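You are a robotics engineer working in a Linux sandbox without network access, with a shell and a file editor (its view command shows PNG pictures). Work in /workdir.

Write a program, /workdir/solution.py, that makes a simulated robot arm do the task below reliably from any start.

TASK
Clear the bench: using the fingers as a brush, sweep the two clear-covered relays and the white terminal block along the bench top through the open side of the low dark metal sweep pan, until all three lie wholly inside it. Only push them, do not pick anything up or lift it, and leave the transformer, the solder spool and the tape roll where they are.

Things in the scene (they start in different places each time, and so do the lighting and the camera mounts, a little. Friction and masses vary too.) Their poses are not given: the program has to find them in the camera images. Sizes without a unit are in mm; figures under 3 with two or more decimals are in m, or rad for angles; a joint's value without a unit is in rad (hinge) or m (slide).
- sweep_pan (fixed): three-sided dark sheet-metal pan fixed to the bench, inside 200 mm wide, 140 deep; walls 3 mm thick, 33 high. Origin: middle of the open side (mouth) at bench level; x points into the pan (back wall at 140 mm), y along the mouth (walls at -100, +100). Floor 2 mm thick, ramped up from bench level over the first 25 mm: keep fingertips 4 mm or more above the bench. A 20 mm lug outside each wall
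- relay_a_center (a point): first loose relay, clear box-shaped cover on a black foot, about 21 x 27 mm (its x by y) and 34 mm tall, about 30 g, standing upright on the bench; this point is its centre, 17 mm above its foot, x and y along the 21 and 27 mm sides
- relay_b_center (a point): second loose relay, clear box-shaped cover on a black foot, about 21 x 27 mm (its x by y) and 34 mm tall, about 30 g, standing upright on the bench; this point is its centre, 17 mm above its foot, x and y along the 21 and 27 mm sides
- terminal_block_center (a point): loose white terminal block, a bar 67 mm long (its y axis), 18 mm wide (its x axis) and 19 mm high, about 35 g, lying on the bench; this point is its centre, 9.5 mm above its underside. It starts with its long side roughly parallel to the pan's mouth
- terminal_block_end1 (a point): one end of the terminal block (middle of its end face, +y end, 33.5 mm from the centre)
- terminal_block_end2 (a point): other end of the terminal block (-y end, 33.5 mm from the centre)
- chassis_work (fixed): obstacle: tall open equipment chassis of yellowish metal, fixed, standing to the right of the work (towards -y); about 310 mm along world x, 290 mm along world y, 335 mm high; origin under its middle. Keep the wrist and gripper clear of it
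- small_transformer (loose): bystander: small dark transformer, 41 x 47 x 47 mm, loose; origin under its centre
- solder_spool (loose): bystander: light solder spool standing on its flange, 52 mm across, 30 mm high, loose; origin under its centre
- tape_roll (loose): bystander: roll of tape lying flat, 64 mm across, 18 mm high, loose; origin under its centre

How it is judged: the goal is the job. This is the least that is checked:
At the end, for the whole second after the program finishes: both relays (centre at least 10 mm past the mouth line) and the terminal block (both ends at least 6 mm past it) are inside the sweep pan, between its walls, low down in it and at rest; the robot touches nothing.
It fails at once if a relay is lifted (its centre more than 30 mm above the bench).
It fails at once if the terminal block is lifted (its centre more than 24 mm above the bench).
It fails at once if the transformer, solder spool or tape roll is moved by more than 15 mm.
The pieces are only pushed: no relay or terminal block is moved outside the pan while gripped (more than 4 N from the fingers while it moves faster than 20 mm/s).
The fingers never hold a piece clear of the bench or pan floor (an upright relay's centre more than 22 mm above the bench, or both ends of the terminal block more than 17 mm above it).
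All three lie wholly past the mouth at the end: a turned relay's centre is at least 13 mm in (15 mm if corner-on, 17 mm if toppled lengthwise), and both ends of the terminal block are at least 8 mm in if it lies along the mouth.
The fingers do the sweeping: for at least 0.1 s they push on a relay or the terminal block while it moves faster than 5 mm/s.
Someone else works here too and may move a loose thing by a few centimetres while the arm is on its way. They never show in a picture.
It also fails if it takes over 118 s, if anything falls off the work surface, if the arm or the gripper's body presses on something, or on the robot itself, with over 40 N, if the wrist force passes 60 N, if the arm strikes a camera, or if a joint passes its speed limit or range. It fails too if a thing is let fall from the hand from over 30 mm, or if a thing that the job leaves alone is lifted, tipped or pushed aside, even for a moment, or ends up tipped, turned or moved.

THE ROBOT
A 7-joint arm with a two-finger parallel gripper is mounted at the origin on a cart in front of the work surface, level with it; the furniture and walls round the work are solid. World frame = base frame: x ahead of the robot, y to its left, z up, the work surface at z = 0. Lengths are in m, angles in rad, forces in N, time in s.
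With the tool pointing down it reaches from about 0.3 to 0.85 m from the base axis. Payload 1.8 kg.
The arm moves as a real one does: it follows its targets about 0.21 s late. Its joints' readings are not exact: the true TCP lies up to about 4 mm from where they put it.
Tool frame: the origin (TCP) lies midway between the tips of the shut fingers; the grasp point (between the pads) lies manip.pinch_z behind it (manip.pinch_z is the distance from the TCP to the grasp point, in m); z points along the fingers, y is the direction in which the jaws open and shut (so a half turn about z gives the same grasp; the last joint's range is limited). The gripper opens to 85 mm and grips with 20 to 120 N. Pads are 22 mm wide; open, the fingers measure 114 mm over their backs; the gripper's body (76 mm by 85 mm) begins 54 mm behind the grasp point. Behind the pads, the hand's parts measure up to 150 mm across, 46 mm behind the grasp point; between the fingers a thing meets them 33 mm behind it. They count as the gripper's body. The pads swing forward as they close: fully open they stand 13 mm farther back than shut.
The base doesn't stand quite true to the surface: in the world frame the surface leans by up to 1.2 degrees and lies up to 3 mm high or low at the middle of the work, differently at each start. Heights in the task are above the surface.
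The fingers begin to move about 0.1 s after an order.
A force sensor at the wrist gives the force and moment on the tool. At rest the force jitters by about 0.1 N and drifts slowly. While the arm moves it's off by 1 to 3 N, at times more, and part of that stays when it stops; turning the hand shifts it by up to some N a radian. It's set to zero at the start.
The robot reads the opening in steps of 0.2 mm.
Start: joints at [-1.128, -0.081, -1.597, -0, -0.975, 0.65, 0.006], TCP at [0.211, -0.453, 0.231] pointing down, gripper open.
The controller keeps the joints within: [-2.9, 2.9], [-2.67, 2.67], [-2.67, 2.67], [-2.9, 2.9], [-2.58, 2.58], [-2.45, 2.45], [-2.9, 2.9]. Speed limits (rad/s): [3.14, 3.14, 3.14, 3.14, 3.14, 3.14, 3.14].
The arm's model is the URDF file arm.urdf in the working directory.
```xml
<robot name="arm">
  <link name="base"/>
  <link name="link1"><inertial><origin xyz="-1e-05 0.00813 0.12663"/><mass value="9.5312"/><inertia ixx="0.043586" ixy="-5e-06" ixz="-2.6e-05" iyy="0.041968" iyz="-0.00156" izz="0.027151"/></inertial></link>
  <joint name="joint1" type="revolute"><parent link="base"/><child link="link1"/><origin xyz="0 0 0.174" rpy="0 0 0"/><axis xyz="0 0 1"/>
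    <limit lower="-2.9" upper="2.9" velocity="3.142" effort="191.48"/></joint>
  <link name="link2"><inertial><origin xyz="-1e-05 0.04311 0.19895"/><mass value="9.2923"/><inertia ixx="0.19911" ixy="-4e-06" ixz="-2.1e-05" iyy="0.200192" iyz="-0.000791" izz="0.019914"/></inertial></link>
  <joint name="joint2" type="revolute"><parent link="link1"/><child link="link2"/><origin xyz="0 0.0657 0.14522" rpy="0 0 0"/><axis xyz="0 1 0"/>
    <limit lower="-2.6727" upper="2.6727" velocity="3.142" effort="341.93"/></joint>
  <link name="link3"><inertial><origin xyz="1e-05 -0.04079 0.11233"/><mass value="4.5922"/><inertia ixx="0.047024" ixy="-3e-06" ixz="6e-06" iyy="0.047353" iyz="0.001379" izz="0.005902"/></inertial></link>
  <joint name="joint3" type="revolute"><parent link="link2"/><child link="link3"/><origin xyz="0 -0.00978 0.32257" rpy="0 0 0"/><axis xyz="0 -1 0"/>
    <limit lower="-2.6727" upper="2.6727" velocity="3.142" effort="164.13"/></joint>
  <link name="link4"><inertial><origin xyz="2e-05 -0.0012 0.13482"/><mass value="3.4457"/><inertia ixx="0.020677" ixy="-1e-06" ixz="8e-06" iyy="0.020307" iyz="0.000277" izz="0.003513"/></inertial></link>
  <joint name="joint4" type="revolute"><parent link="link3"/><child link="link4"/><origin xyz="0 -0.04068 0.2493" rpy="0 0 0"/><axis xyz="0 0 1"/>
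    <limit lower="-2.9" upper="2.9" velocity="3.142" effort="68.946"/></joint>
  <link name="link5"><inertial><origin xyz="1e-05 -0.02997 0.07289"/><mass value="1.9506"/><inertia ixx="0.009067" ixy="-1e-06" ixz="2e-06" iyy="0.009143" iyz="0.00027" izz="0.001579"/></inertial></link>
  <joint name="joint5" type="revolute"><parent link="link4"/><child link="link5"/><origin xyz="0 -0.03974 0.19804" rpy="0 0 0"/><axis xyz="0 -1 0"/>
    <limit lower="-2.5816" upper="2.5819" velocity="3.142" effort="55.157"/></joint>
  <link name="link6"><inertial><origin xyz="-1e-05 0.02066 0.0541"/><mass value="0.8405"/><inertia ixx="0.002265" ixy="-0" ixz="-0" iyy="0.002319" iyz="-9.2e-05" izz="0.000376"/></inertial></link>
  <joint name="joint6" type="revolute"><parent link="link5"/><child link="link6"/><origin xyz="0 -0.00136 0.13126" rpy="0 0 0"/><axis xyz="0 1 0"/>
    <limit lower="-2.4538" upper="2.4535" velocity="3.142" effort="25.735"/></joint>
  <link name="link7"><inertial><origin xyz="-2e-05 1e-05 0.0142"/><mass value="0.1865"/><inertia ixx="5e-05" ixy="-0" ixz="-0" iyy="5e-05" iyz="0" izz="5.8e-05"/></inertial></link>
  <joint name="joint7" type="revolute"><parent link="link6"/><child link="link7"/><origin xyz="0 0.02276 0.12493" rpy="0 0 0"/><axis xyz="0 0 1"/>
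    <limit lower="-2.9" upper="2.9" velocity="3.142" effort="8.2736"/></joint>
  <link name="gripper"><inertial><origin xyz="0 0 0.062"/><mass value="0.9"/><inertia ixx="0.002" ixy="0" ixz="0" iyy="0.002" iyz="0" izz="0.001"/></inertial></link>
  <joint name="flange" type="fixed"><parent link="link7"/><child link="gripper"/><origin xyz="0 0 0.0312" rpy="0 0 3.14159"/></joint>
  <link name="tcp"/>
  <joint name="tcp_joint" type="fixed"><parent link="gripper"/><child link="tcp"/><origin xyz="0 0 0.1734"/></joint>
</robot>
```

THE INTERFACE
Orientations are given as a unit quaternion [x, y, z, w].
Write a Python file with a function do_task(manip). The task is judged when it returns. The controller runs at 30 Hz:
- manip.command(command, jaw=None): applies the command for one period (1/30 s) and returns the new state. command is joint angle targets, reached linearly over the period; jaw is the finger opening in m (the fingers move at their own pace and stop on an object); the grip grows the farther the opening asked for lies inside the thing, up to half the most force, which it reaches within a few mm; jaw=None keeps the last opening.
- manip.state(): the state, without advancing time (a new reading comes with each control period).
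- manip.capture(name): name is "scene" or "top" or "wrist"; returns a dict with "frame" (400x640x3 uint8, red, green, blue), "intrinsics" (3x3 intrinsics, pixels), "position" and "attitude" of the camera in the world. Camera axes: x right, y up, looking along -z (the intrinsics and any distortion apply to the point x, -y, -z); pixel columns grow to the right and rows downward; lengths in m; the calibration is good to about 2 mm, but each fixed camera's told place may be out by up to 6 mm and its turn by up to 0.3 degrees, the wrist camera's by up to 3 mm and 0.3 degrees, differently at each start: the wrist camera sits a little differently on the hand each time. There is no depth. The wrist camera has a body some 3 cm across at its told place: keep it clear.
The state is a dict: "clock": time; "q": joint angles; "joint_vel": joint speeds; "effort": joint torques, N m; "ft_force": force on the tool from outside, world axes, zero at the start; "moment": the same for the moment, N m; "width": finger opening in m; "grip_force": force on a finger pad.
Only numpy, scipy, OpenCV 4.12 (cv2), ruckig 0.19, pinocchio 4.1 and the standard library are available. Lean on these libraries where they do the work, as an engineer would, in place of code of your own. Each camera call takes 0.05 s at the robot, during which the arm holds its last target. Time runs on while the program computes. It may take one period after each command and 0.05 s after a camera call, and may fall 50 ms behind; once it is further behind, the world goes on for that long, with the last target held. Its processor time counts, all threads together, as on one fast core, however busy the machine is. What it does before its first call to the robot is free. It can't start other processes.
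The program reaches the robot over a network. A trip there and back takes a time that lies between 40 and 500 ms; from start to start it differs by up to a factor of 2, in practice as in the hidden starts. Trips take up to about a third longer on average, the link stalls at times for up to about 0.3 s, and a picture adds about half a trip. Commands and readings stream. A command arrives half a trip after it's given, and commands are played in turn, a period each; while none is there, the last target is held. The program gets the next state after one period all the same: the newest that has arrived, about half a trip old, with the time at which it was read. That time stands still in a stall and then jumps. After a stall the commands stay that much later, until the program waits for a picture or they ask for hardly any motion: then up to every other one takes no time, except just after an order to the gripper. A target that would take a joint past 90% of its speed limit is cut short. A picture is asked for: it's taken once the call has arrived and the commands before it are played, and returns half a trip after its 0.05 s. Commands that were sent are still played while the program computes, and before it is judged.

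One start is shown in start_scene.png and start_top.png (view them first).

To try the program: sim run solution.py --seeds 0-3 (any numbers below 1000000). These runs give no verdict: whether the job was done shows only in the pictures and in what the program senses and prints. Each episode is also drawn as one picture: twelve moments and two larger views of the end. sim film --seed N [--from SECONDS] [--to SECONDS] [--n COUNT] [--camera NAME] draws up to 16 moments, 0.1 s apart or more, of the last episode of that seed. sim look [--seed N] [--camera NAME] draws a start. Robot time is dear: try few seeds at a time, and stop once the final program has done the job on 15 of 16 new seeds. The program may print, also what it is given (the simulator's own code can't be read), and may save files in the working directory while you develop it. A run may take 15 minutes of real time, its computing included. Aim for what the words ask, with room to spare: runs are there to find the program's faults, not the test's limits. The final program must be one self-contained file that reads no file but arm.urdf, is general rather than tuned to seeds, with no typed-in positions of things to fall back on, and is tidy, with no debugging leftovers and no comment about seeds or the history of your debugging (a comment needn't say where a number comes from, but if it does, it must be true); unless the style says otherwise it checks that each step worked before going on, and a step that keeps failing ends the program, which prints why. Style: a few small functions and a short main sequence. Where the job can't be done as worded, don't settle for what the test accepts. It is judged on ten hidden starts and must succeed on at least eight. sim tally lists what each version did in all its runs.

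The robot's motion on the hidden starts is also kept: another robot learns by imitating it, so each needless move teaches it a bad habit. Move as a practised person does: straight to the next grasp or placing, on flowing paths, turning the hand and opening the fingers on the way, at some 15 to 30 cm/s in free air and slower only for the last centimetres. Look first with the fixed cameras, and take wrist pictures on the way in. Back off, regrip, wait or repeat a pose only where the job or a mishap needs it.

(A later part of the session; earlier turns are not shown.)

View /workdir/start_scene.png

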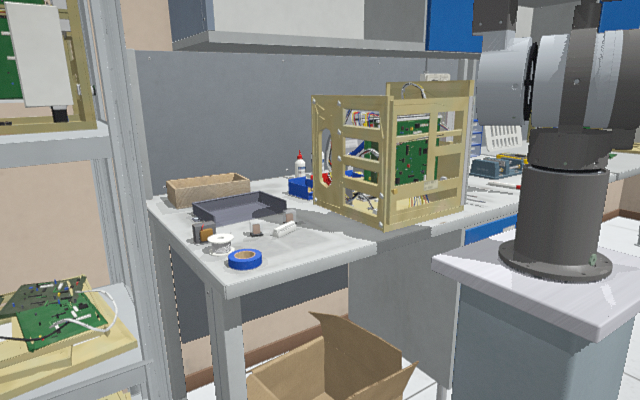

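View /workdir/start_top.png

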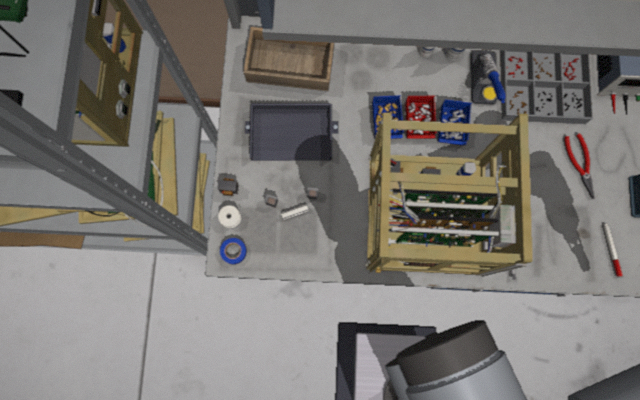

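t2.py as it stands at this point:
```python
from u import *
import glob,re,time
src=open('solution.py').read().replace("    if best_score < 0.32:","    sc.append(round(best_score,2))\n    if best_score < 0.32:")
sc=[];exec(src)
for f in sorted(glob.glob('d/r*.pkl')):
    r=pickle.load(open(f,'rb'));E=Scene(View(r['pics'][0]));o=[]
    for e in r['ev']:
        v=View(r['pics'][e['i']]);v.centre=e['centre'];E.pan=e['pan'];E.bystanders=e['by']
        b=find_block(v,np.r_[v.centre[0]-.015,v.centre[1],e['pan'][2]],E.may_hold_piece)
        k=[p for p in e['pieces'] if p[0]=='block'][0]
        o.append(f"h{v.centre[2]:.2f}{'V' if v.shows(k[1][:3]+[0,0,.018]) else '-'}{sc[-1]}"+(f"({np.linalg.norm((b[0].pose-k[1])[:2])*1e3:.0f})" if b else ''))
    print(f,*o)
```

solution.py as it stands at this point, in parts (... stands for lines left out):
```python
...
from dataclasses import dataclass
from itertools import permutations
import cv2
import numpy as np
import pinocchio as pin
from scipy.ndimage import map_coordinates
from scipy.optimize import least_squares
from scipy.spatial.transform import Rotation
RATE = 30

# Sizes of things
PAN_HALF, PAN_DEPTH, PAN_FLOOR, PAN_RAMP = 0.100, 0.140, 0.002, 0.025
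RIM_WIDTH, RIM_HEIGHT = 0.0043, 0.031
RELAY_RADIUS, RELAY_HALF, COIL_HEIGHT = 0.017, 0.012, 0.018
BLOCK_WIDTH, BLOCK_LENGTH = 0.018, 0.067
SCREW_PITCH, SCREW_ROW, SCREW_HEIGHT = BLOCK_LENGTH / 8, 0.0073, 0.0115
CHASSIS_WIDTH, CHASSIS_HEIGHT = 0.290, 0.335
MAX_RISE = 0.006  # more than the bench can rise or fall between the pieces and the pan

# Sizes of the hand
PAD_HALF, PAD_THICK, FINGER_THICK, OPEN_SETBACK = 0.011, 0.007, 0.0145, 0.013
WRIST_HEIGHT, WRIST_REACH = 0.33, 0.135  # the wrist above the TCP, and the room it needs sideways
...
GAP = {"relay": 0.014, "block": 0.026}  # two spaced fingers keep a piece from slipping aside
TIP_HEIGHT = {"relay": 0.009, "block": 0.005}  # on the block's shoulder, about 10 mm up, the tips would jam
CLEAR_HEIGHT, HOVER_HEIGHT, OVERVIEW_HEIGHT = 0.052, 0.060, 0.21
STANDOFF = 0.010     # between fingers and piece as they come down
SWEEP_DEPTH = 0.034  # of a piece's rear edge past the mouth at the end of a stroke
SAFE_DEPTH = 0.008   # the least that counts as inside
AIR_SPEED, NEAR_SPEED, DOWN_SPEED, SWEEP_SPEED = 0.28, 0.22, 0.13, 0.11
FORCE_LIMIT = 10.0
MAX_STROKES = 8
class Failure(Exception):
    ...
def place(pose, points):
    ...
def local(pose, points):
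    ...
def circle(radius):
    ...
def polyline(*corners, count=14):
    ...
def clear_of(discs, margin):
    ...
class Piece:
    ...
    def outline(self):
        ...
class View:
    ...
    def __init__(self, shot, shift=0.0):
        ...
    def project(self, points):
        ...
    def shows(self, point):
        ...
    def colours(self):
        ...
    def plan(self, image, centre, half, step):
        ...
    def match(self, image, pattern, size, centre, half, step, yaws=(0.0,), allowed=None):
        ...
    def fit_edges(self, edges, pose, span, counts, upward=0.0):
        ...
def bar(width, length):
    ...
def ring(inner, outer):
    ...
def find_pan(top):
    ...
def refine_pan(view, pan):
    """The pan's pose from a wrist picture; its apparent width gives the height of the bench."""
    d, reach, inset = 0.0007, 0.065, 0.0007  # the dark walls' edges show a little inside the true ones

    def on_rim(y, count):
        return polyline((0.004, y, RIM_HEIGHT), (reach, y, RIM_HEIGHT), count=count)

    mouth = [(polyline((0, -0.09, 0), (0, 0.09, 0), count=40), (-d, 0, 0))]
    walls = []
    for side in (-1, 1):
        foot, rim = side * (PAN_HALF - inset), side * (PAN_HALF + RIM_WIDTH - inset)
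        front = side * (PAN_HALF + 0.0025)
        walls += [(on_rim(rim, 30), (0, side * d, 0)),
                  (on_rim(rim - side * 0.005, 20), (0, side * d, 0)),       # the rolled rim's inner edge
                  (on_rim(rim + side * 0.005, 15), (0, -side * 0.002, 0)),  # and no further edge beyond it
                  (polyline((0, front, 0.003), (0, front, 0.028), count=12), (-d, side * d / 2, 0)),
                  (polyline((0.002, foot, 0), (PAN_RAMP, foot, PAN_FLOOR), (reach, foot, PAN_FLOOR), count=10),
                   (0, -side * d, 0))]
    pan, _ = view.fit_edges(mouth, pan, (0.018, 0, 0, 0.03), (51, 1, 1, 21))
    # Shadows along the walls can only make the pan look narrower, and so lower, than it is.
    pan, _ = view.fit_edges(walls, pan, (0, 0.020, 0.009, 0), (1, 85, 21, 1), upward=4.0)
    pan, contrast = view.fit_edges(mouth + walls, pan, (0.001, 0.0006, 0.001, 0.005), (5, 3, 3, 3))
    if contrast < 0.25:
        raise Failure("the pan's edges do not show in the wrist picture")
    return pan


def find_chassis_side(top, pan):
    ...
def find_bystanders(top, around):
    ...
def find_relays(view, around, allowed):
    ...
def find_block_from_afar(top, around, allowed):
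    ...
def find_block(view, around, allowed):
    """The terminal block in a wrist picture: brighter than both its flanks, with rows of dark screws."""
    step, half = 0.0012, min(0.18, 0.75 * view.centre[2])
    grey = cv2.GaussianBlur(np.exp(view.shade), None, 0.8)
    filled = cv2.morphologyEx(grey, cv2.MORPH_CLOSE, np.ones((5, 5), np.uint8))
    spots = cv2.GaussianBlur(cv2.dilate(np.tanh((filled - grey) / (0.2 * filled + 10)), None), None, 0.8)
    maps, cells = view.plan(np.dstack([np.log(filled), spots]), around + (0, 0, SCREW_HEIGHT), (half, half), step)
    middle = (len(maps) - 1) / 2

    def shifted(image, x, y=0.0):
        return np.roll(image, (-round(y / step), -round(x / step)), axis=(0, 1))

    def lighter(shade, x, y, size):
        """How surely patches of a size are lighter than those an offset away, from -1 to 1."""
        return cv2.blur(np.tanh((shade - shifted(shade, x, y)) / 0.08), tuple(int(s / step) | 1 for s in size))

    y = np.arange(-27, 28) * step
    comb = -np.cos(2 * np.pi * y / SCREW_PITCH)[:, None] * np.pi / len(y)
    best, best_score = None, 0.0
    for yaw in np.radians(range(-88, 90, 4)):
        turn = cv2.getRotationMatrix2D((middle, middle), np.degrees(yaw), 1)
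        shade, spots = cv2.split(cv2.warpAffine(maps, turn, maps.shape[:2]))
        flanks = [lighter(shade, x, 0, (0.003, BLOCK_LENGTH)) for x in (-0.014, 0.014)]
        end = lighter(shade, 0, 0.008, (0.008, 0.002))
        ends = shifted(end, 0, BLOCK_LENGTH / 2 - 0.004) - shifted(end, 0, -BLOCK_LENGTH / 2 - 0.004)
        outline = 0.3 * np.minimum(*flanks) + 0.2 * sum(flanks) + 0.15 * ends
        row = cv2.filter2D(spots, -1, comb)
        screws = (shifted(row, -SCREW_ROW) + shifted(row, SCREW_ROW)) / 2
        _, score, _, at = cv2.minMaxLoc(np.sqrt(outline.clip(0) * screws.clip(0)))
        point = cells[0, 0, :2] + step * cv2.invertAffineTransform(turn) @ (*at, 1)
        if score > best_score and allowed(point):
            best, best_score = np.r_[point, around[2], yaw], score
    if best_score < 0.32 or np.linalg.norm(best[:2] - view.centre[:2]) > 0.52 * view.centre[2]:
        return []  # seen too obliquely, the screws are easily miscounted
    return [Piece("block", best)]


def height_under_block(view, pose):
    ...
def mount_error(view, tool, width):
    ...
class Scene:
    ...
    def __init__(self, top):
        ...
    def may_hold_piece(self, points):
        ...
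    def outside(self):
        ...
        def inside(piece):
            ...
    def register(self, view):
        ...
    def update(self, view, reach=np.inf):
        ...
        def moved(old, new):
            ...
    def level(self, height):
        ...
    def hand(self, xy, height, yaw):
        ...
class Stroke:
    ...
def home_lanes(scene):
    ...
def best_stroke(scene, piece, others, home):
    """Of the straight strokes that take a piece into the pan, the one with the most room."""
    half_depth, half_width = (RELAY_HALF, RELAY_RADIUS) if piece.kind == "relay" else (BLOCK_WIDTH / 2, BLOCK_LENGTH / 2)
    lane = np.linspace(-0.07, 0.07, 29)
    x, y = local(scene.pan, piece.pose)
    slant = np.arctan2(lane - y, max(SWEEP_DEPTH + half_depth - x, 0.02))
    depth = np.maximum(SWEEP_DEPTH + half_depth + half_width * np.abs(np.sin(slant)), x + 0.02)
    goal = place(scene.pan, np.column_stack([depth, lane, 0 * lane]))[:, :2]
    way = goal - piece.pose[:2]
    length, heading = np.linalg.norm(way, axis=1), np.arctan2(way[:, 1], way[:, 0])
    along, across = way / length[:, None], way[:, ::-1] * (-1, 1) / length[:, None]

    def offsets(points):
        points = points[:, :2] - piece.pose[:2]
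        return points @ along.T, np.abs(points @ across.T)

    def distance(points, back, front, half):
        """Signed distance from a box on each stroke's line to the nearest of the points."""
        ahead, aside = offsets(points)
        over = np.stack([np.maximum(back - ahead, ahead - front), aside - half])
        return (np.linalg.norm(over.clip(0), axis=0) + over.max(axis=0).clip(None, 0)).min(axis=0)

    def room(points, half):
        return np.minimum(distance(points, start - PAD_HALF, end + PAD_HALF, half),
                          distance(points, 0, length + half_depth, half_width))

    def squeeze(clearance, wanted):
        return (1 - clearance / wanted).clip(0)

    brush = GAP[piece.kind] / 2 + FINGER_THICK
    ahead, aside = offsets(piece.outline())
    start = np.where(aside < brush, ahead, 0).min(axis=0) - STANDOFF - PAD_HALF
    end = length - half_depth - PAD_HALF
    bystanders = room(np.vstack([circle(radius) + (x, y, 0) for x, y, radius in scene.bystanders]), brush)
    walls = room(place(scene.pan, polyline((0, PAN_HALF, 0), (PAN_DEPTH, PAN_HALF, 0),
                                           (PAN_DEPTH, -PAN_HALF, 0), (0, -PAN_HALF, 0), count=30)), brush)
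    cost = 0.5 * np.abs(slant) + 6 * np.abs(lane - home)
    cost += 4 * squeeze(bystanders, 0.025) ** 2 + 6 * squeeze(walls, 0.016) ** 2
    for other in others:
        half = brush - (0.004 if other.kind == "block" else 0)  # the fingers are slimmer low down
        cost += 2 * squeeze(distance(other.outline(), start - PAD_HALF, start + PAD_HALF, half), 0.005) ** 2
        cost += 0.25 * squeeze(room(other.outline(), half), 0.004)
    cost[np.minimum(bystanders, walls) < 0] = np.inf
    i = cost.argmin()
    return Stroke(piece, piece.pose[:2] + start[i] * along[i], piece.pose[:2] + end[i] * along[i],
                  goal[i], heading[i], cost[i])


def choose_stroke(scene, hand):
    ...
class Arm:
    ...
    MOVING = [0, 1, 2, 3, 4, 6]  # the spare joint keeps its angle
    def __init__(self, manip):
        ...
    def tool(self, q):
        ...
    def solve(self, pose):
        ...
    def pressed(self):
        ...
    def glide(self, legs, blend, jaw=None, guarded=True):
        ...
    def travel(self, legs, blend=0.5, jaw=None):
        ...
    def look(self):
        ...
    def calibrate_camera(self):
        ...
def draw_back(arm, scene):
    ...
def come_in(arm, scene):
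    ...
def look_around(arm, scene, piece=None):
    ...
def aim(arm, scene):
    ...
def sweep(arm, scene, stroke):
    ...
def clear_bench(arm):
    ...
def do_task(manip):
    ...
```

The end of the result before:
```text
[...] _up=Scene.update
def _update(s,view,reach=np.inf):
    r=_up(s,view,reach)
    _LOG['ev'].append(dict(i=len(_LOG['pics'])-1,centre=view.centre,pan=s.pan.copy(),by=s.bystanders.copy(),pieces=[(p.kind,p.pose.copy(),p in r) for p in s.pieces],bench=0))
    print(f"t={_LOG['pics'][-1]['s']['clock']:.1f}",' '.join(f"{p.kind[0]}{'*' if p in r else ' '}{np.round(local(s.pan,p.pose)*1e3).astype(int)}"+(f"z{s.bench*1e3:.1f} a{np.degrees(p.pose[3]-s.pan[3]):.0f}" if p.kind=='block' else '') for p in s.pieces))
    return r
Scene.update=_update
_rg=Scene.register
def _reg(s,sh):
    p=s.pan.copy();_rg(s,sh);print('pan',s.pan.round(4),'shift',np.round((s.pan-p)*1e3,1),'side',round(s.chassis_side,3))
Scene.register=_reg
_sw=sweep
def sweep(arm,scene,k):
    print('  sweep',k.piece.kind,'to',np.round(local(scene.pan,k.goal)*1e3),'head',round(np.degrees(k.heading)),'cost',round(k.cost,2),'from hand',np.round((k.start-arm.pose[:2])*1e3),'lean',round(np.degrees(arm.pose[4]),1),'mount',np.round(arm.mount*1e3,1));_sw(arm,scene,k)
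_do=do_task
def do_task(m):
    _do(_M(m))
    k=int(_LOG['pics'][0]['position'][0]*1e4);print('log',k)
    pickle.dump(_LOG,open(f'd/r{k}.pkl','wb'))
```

```bash
cd /workdir && python3 - <<'E'
s=open('solution.py').read()
def r(a,b):
    global s
    assert s.count(a)==1,a
    s=s.replace(a,b)
r("Shadows along the walls can only make the pan look narrower, and so lower, than it is.","Shadows along the walls tend to make the pan look narrower, and so lower, than it is.")
r('''    half_depth, half_width = (RELAY_HALF, RELAY_RADIUS) if piece.kind == "relay" else (BLOCK_WIDTH / 2, BLOCK_LENGTH / 2)
''','''    half_depth, half_width = HALF_SIZE[piece.kind]
''')
r('''SCREW_PITCH, SCREW_ROW''','''HALF_SIZE = {"relay": (RELAY_HALF, RELAY_RADIUS), "block": (BLOCK_WIDTH / 2, BLOCK_LENGTH / 2)}  # along, across a stroke
SCREW_PITCH, SCREW_ROW''')
r('''    if best_score < 0.32 or np.linalg.norm(best[:2] - view.centre[:2]) > 0.52 * view.centre[2]:
        return []  # seen too obliquely, the screws are easily miscounted
    return [Piece("block", best)]
''','''    if best_score < 0.32:
        return []
    oblique = np.linalg.norm(best[:2] - view.centre[:2]) > 0.52 * view.centre[2]  # the screws are easily miscounted
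    return [] if oblique else [Piece("block", best)]
''')
open('solution.py','w').write(s)
E
awk 'length>120{print FILENAME": "FNR}' solution.py; python3 -m pyflakes solution.py 2>&1 | head; sim run solution.py --seeds 100-103
```

```text
solution.py: 25
seed 100: ran (24.4 s, 0.56 s of it while the program computed)
  peaks (forces smoothed over 0.04 s; joint_speed as a share of its limit): {'wrist_N': 1.57, 'joint_speed': 0.26}
  printed:
    all three are in the pan; centres past the mouth: relay 48 mm, relay 47 mm, block 39 mm
seed 101: ran (24.28 s, 0.54 s of it while the program computed)
  peaks (forces smoothed over 0.04 s; joint_speed as a share of its limit): {'wrist_N': 1.46, 'joint_speed': 0.25}
  printed:
    all three are in the pan; centres past the mouth: relay 47 mm, relay 41 mm, block 38 mm
seed 102: ran (25.07 s, 0.58 s of it while the program computed)
  peaks (forces smoothed over 0.04 s; joint_speed as a share of its limit): {'wrist_N': 1.48, 'joint_speed': 0.26}; upsets: ['relay_a was moved 26 mm at 6.1 s']
  printed:
    all three are in the pan; centres past the mouth: relay 51 mm, relay 42 mm, block 54 mm
seed 103: ran (27.16 s, 0.59 s of it while the program computed)
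  peaks (forces smoothed over 0.04 s; joint_speed as a share of its limit): {'wrist_N': 1.5, 'joint_speed': 0.26}; upsets: ['relay_a was moved 18 mm at 6.5 s']
  printed:
    all three are in the pan; centres past the mouth: relay 49 mm, relay 49 mm, block 50 mm
seed 100 drawn, picture: /workdir/pics/film_44_100.png
seed 101 drawn, picture: /workdir/pics/film_44_101.png
seed 102 drawn, picture: /workdir/pics/film_44_102.png
seed 103 drawn, picture: /workdir/pics/film_44_103.png
4 run
```

View /workdir/pics/film_44_100.png

View /workdir/pics/film_44_101.png

View /workdir/pics/film_44_102.png

View /workdir/pics/film_44_103.png

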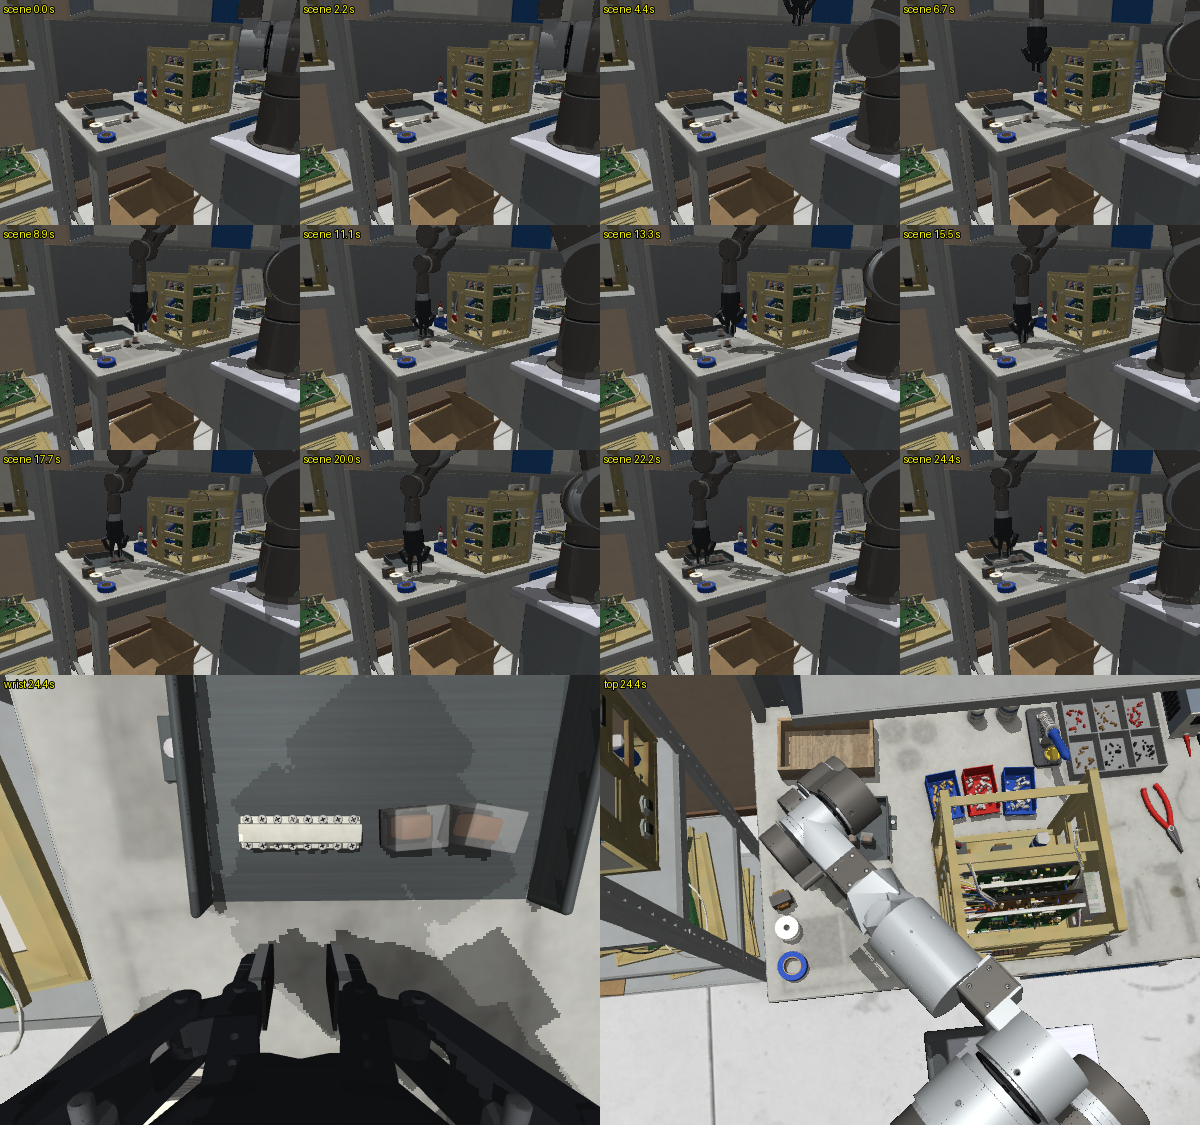

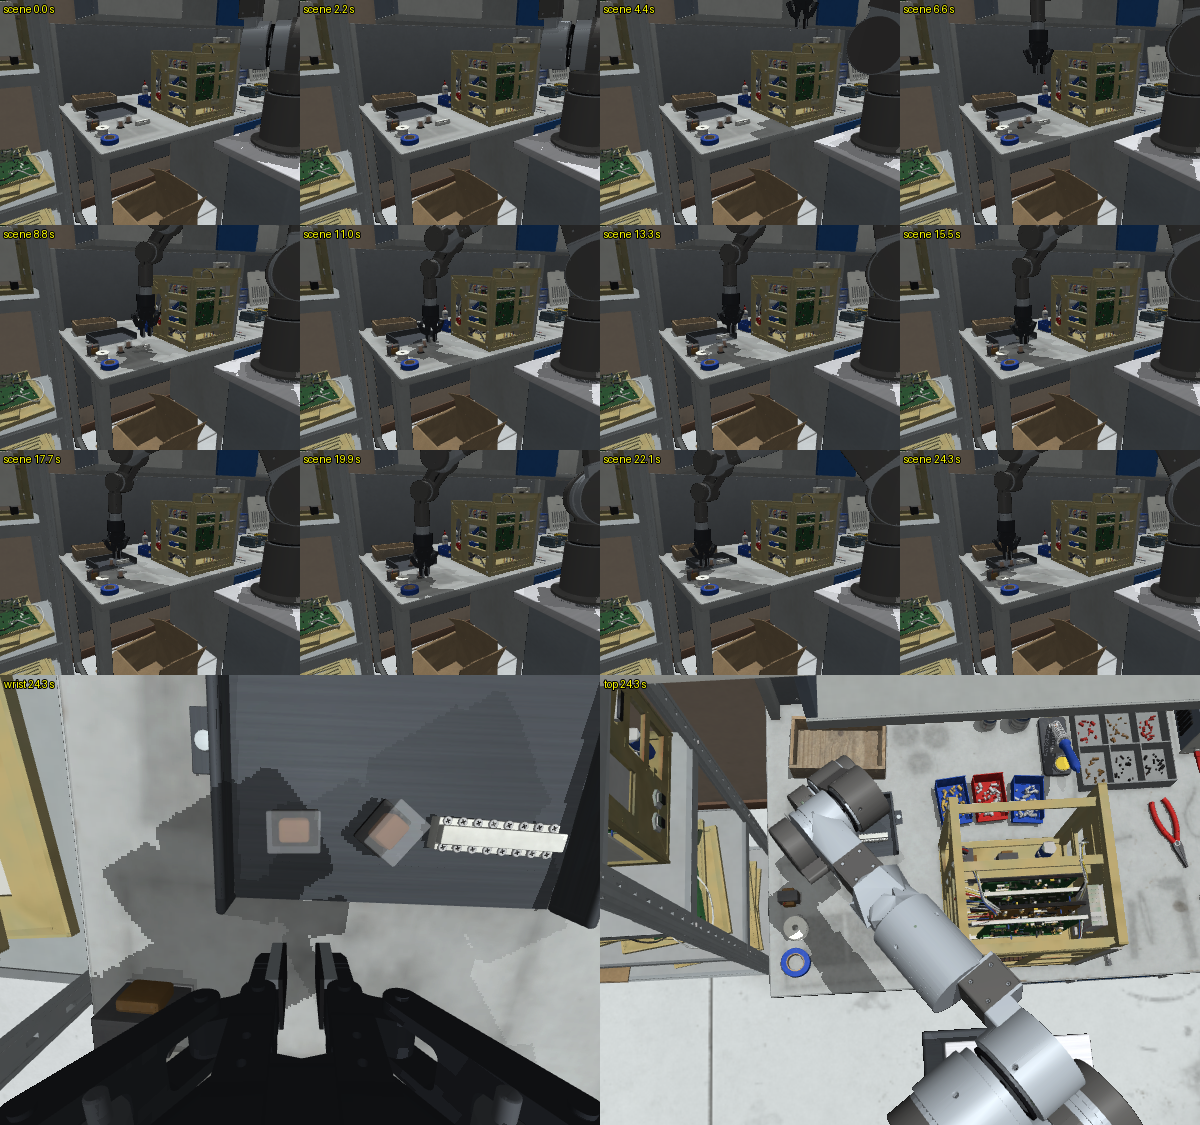

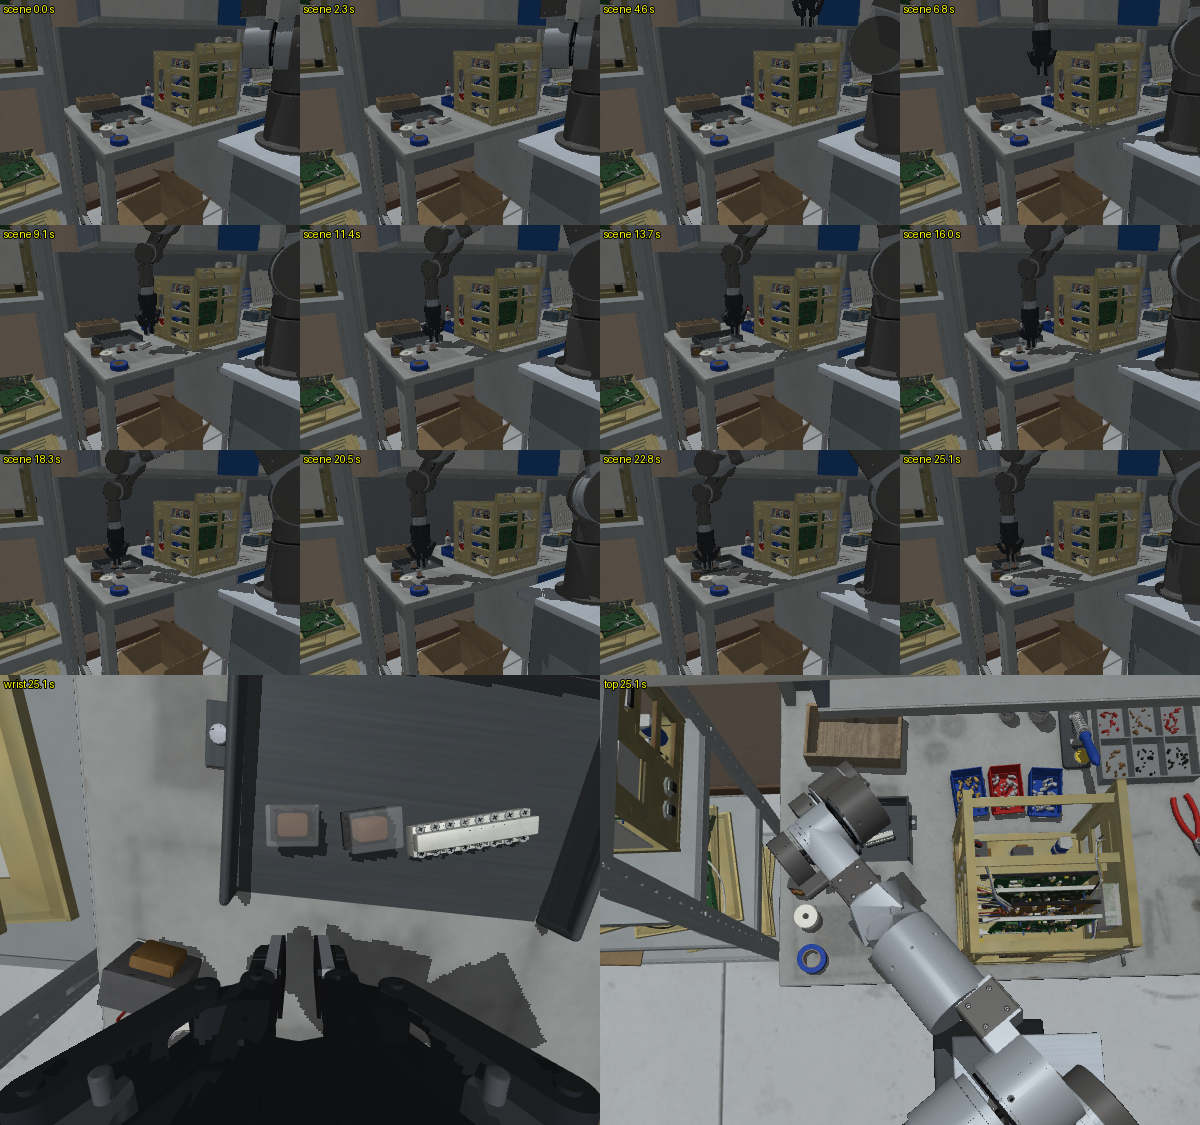

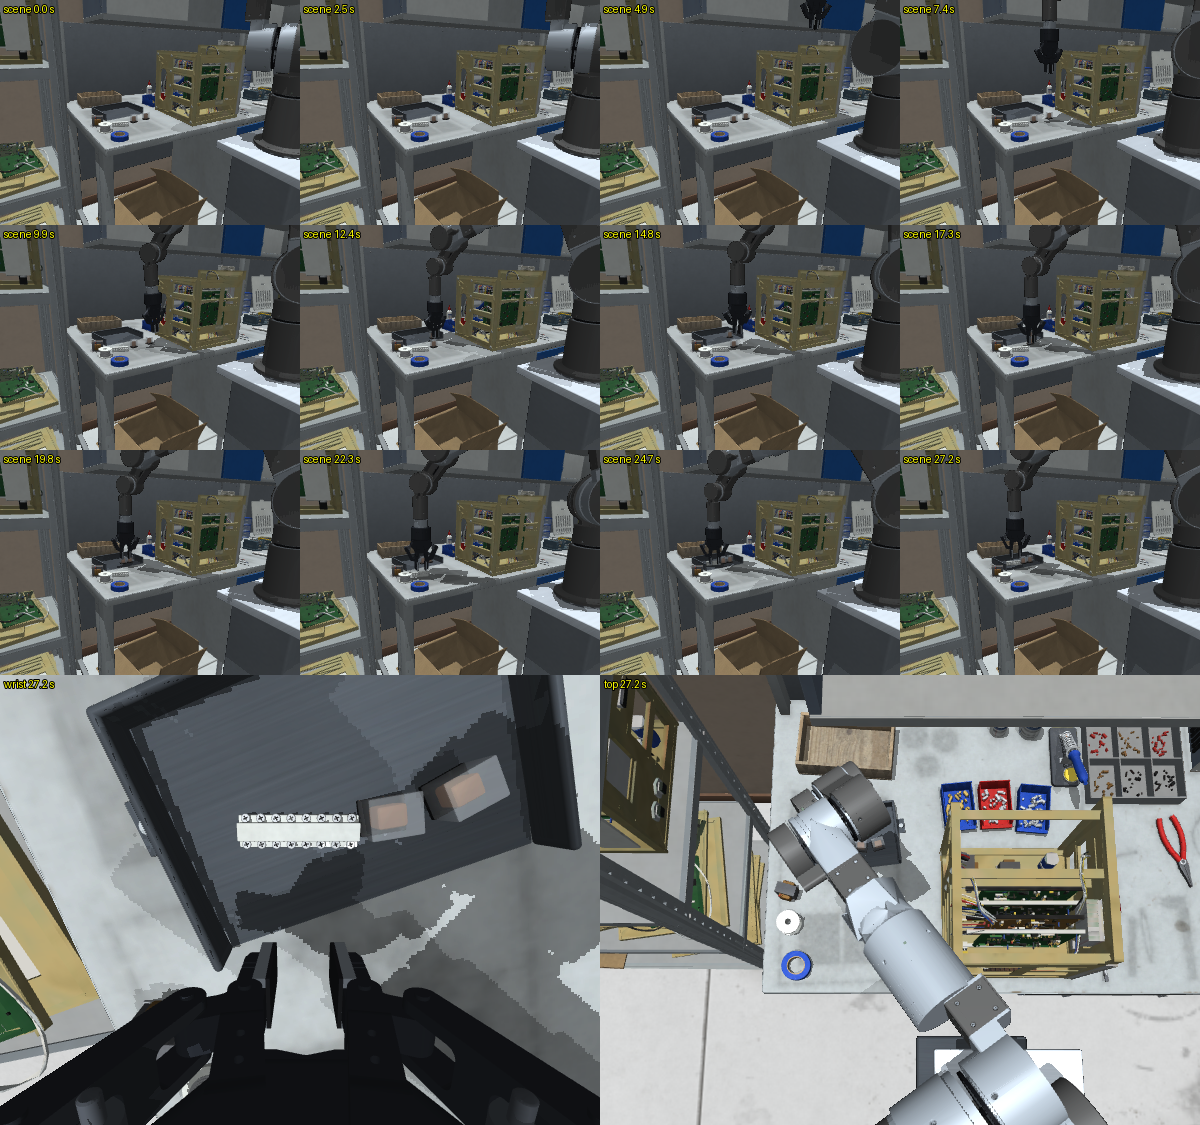

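```bash
cd /workdir && sim run solution.py --seeds 104-109
```

```text
seed 104: ran (25.52 s, 0.8 s of it while the program computed)
  peaks (forces smoothed over 0.04 s; joint_speed as a share of its limit): {'wrist_N': 1.58, 'joint_speed': 0.26}
  printed:
    all three are in the pan; centres past the mouth: relay 49 mm, relay 48 mm, block 42 mm
seed 105: ran (27.47 s, 0.68 s of it while the program computed)
  peaks (forces smoothed over 0.04 s; joint_speed as a share of its limit): {'wrist_N': 1.58, 'joint_speed': 0.26}; upsets: ['relay_a was moved 29 mm at 8.2 s']
  printed:
    all three are in the pan; centres past the mouth: relay 43 mm, relay 46 mm, block 49 mm
seed 106: ran (27.61 s, 0.68 s of it while the program computed)
  peaks (forces smoothed over 0.04 s; joint_speed as a share of its limit): {'wrist_N': 1.65, 'joint_speed': 0.26}
  printed:
    all three are in the pan; centres past the mouth: relay 46 mm, relay 42 mm, block 47 mm
seed 107: ran (25.22 s, 0.82 s of it while the program computed)
  peaks (forces smoothed over 0.04 s; joint_speed as a share of its limit): {'wrist_N': 1.48, 'joint_speed': 0.26}
  printed:
    all three are in the pan; centres past the mouth: relay 42 mm, relay 47 mm, block 47 mm
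seed 108: ran (27.14 s, 0.85 s of it while the program computed)
  peaks (forces smoothed over 0.04 s; joint_speed as a share of its limit): {'wrist_N': 1.48, 'joint_speed': 0.26}; upsets: ['relay_a was moved 27 mm at 6.1 s']
  printed:
    all three are in the pan; centres past the mouth: relay 42 mm, relay 52 mm, block 45 mm
seed 109: ran (26.97 s, 0.57 s of it while the program computed)
  peaks (forces smoothed over 0.04 s; joint_speed as a share of its limit): {'wrist_N': 1.46, 'joint_speed': 0.26}
  printed:
    all three are in the pan; centres past the mouth: relay 46 mm, relay 45 mm, block 40 mm
seed 104 drawn, picture: /workdir/pics/film_50_104.png
seed 105 drawn, picture: /workdir/pics/film_50_105.png
seed 106 drawn, picture: /workdir/pics/film_50_106.png
seed 107 drawn, picture: /workdir/pics/film_50_107.png
seed 108 drawn, picture: /workdir/pics/film_50_108.png
seed 109 drawn, picture: /workdir/pics/film_50_109.png
6 run
```

```bash
cd /workdir && python3 -c "
import cv2,numpy as np
ims=[cv2.resize(cv2.imread(f'pics/film_50_{s}.png')[675:],None,fx=.75,fy=.75,interpolation=cv2.INTER_AREA) for s in range(104,110)]
cv2.imwrite('d/ends.png',np.vstack([np.hstack(ims[i:i+2]) for i in (0,2,4)]))"
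```

View /workdir/d/ends.png

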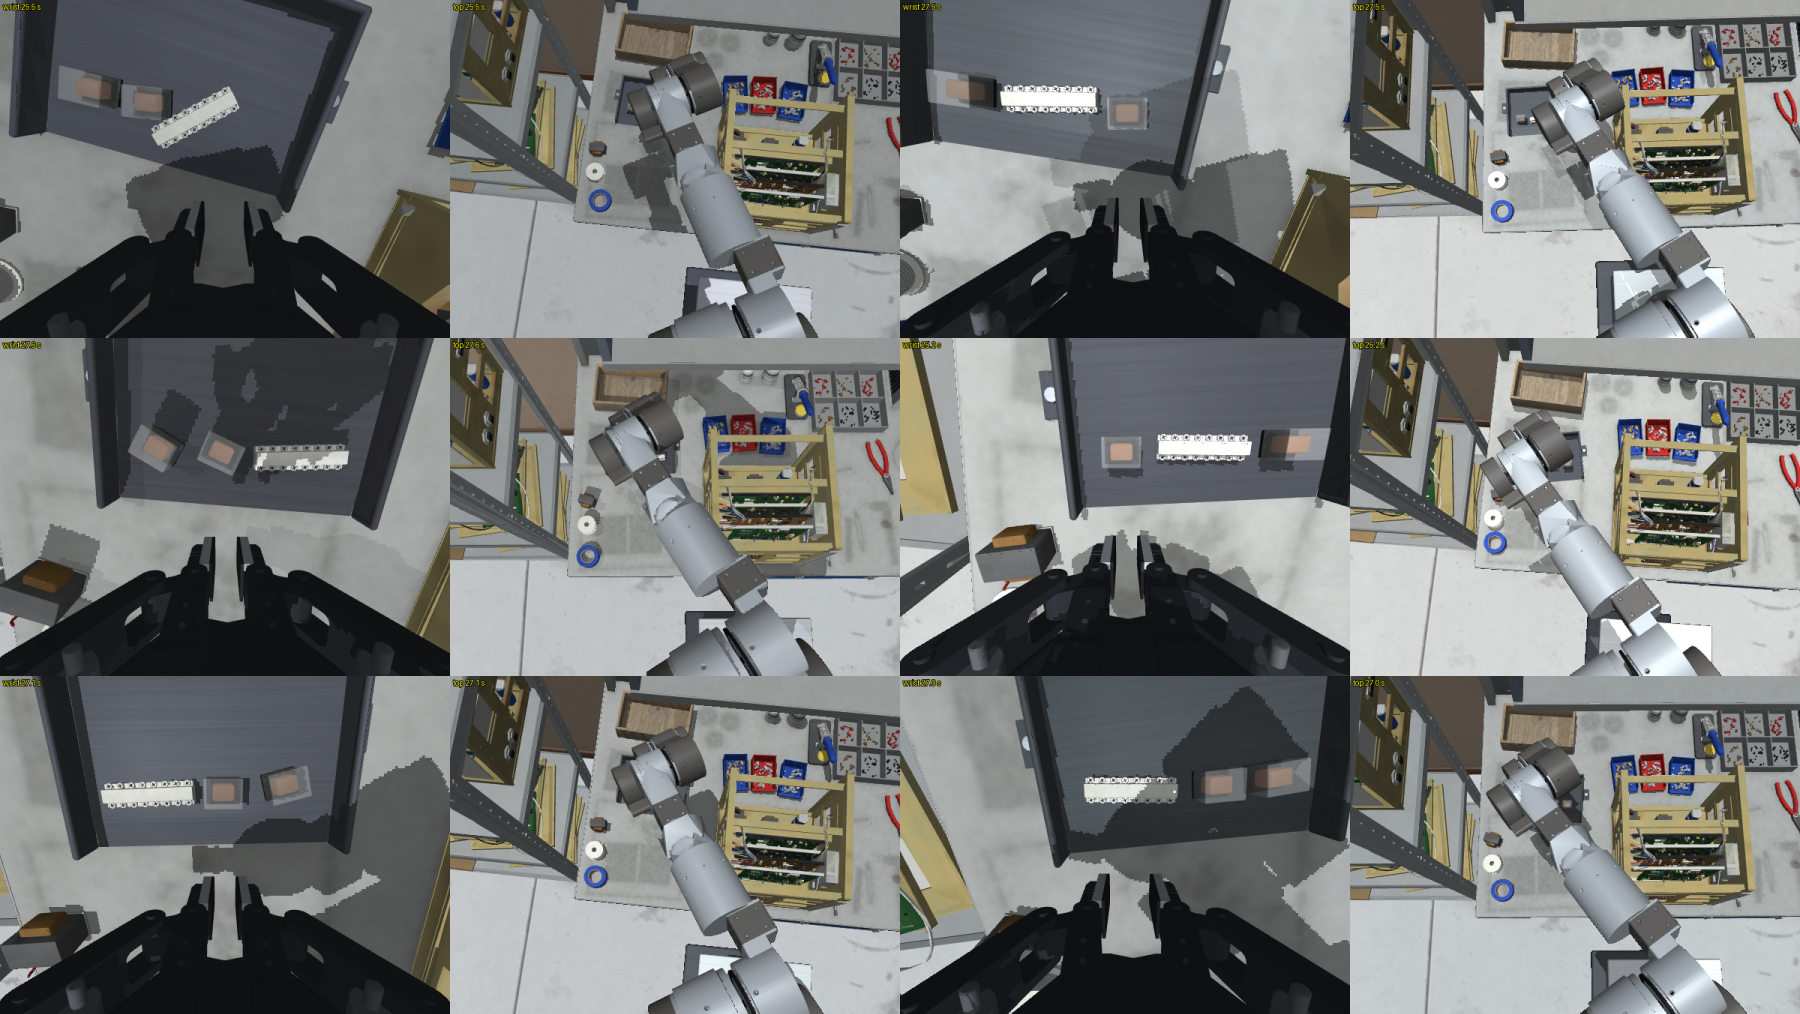

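```bash
cd /workdir && sim film --seed 104 --from 19 --to 25.5 --n 12 --camera wrist; sim run solution.py --seeds 110-115
```

```text
picture: /workdir/pics/part_2_104.png
seed 110: ran (25.97 s, 0.67 s of it while the program computed)
  peaks (forces smoothed over 0.04 s; joint_speed as a share of its limit): {'wrist_N': 1.46, 'joint_speed': 0.26}
  printed:
    all three are in the pan; centres past the mouth: relay 39 mm, relay 48 mm, block 45 mm
seed 111: ran (25.38 s, 0.71 s of it while the program computed)
  peaks (forces smoothed over 0.04 s; joint_speed as a share of its limit): {'wrist_N': 1.55, 'joint_speed': 0.26}
  printed:
    all three are in the pan; centres past the mouth: relay 48 mm, relay 41 mm, block 49 mm
seed 112: ran (25.94 s, 0.72 s of it while the program computed)
  peaks (forces smoothed over 0.04 s; joint_speed as a share of its limit): {'wrist_N': 1.6, 'joint_speed': 0.27}
  printed:
    all three are in the pan; centres past the mouth: relay 49 mm, relay 49 mm, block 47 mm
seed 113: ran (27.82 s, 0.74 s of it while the program computed)
  peaks (forces smoothed over 0.04 s; joint_speed as a share of its limit): {'wrist_N': 1.38, 'joint_speed': 0.27}
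  printed:
    all three are in the pan; centres past the mouth: relay 40 mm, relay 48 mm, block 43 mm
seed 114: ran (26.44 s, 0.64 s of it while the program computed)
  peaks (forces smoothed over 0.04 s; joint_speed as a share of its limit): {'wrist_N': 1.43, 'joint_speed': 0.25}
  printed:
    all three are in the pan; centres past the mouth: relay 48 mm, relay 47 mm, block 42 mm
seed 115: ran (28.52 s, 0.59 s of it while the program computed)
  peaks (forces smoothed over 0.04 s; joint_speed as a share of its limit): {'wrist_N': 1.46, 'joint_speed': 0.26}
  printed:
    all three are in the pan; centres past the mouth: relay 47 mm, relay 41 mm, block 46 mm
seed 110 drawn, picture: /workdir/pics/film_56_110.png
seed 111 drawn, picture: /workdir/pics/film_56_111.png
seed 112 drawn, picture: /workdir/pics/film_56_112.png
seed 113 drawn, picture: /workdir/pics/film_56_113.png
seed 114 drawn, picture: /workdir/pics/film_56_114.png
seed 115 drawn, picture: /workdir/pics/film_56_115.png
6 run
```

```bash
cd /workdir && python3 -c "
import cv2,numpy as np
ims=[cv2.resize(cv2.imread(f'pics/film_56_{s}.png')[675:],None,fx=.75,fy=.75,interpolation=cv2.INTER_AREA) for s in range(110,116)]
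cv2.imwrite('d/ends.png',np.vstack([np.hstack(ims[i:i+2]) for i in (0,2,4)]))"; sim tally | tail -40
```

View /workdir/d/ends.png

View /workdir/pics/part_2_104.png

```text
version 1, probe.py: 6 runs, on seeds 0-5; peak wrist force 1 N, highest fall 0 mm, largest shift of a thing to be left alone 0 mm
version 2, probe.py: 2 runs, on seeds 1-2; peak wrist force 1 N, highest fall 0 mm, largest shift of a thing to be left alone 0 mm
version 3, dev.py: 3 runs, on seeds 1-3; peak wrist force 32 N, highest fall 0 mm, largest shift of a thing to be left alone 0 mm
version 4, dev.py: 5 runs, on seeds 2-6; peak wrist force 27 N, highest fall 0 mm, largest shift of a thing to be left alone 0 mm
version 5, dev2.py: 5 runs, on seeds 2-3,7-9; peak wrist force 22 N, highest fall 0 mm, largest shift of a thing to be left alone 0 mm
version 6, dev.py: 6 runs, on seeds 2-3,7-9,20; peak wrist force 61 N, highest fall 0 mm, largest shift of a thing to be left alone 0 mm
version 7, dev.py: 7 runs, on seeds 8,11,15,23,31-32,34; peak wrist force 18 N, highest fall 0 mm, largest shift of a thing to be left alone 0 mm
version 8, dev.py: 6 runs, on seeds 31,52,57,65,68,70; peak wrist force 2 N, highest fall 0 mm, largest shift of a thing to be left alone 0 mm
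version 9, solution.py as it stands: 16 runs, on seeds 100-115; peak wrist force 2 N, highest fall 0 mm, largest shift of a thing to be left alone 0 mm
```

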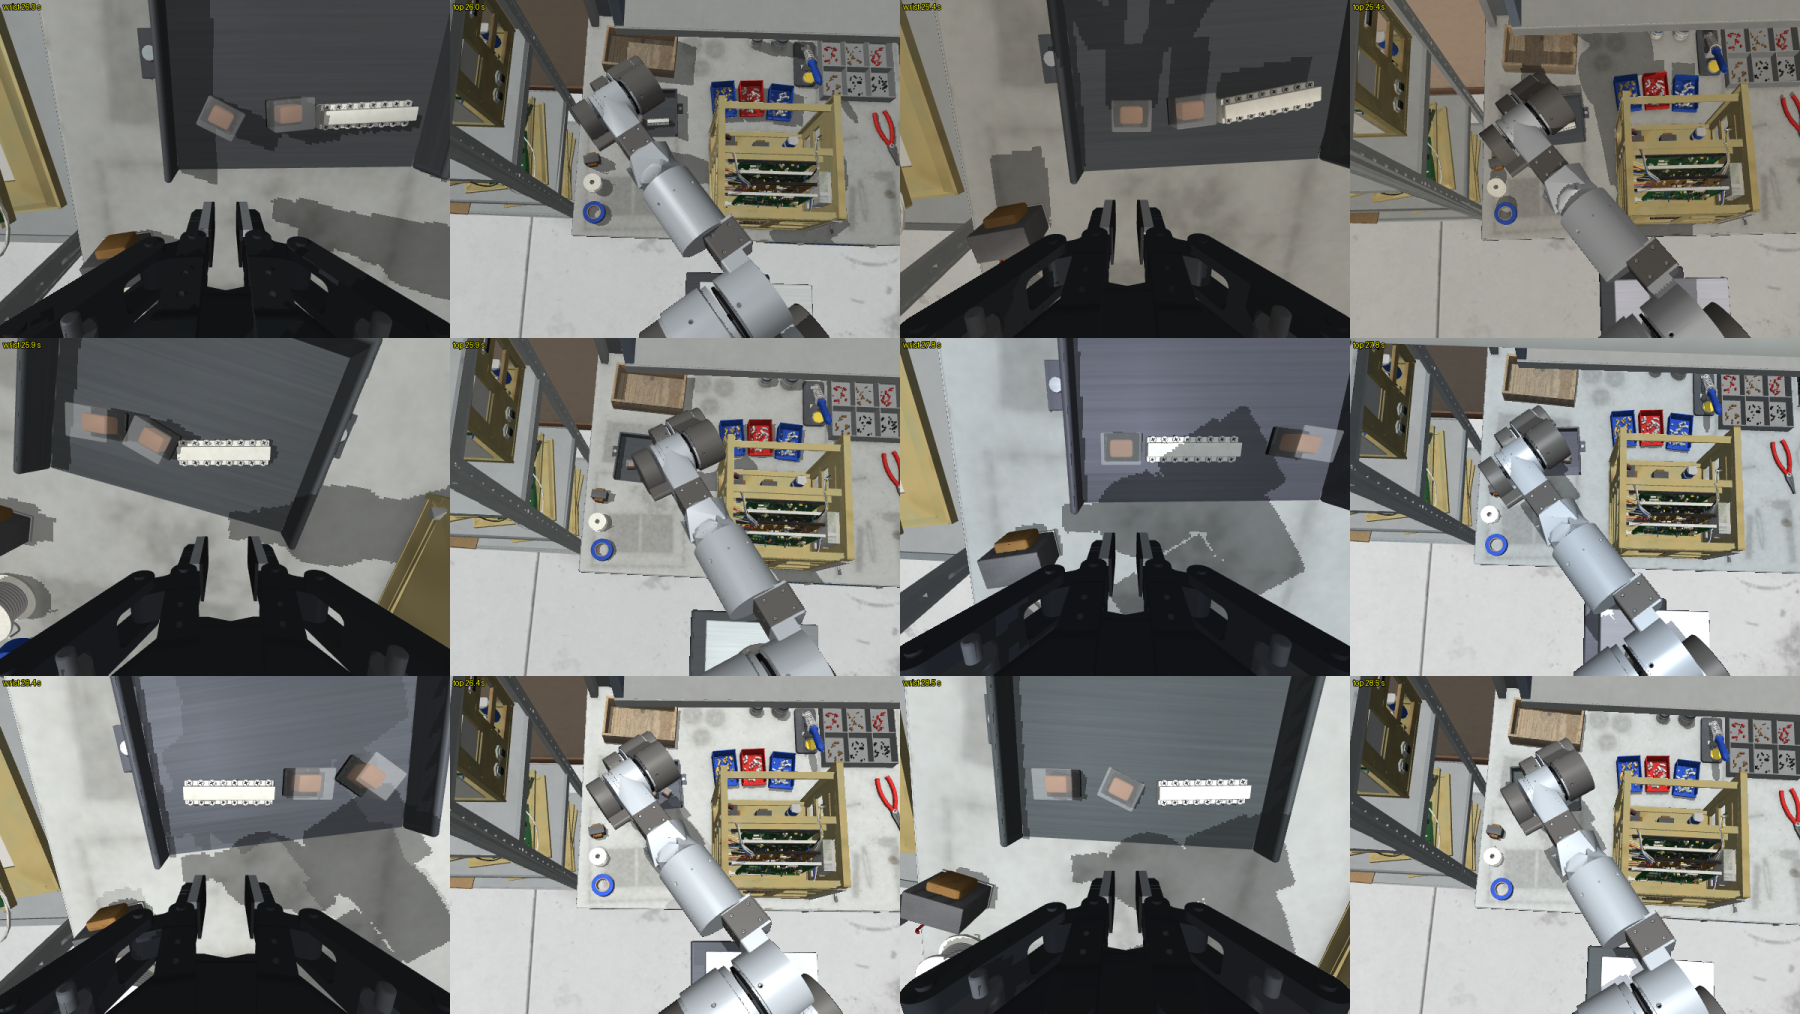

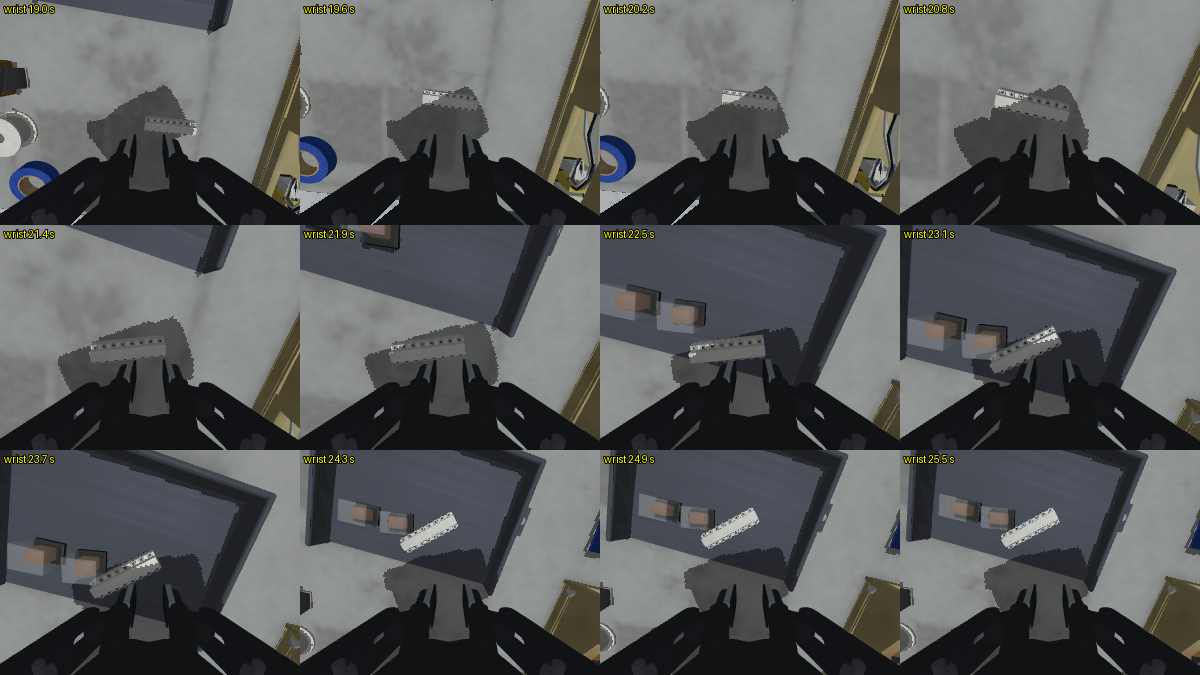

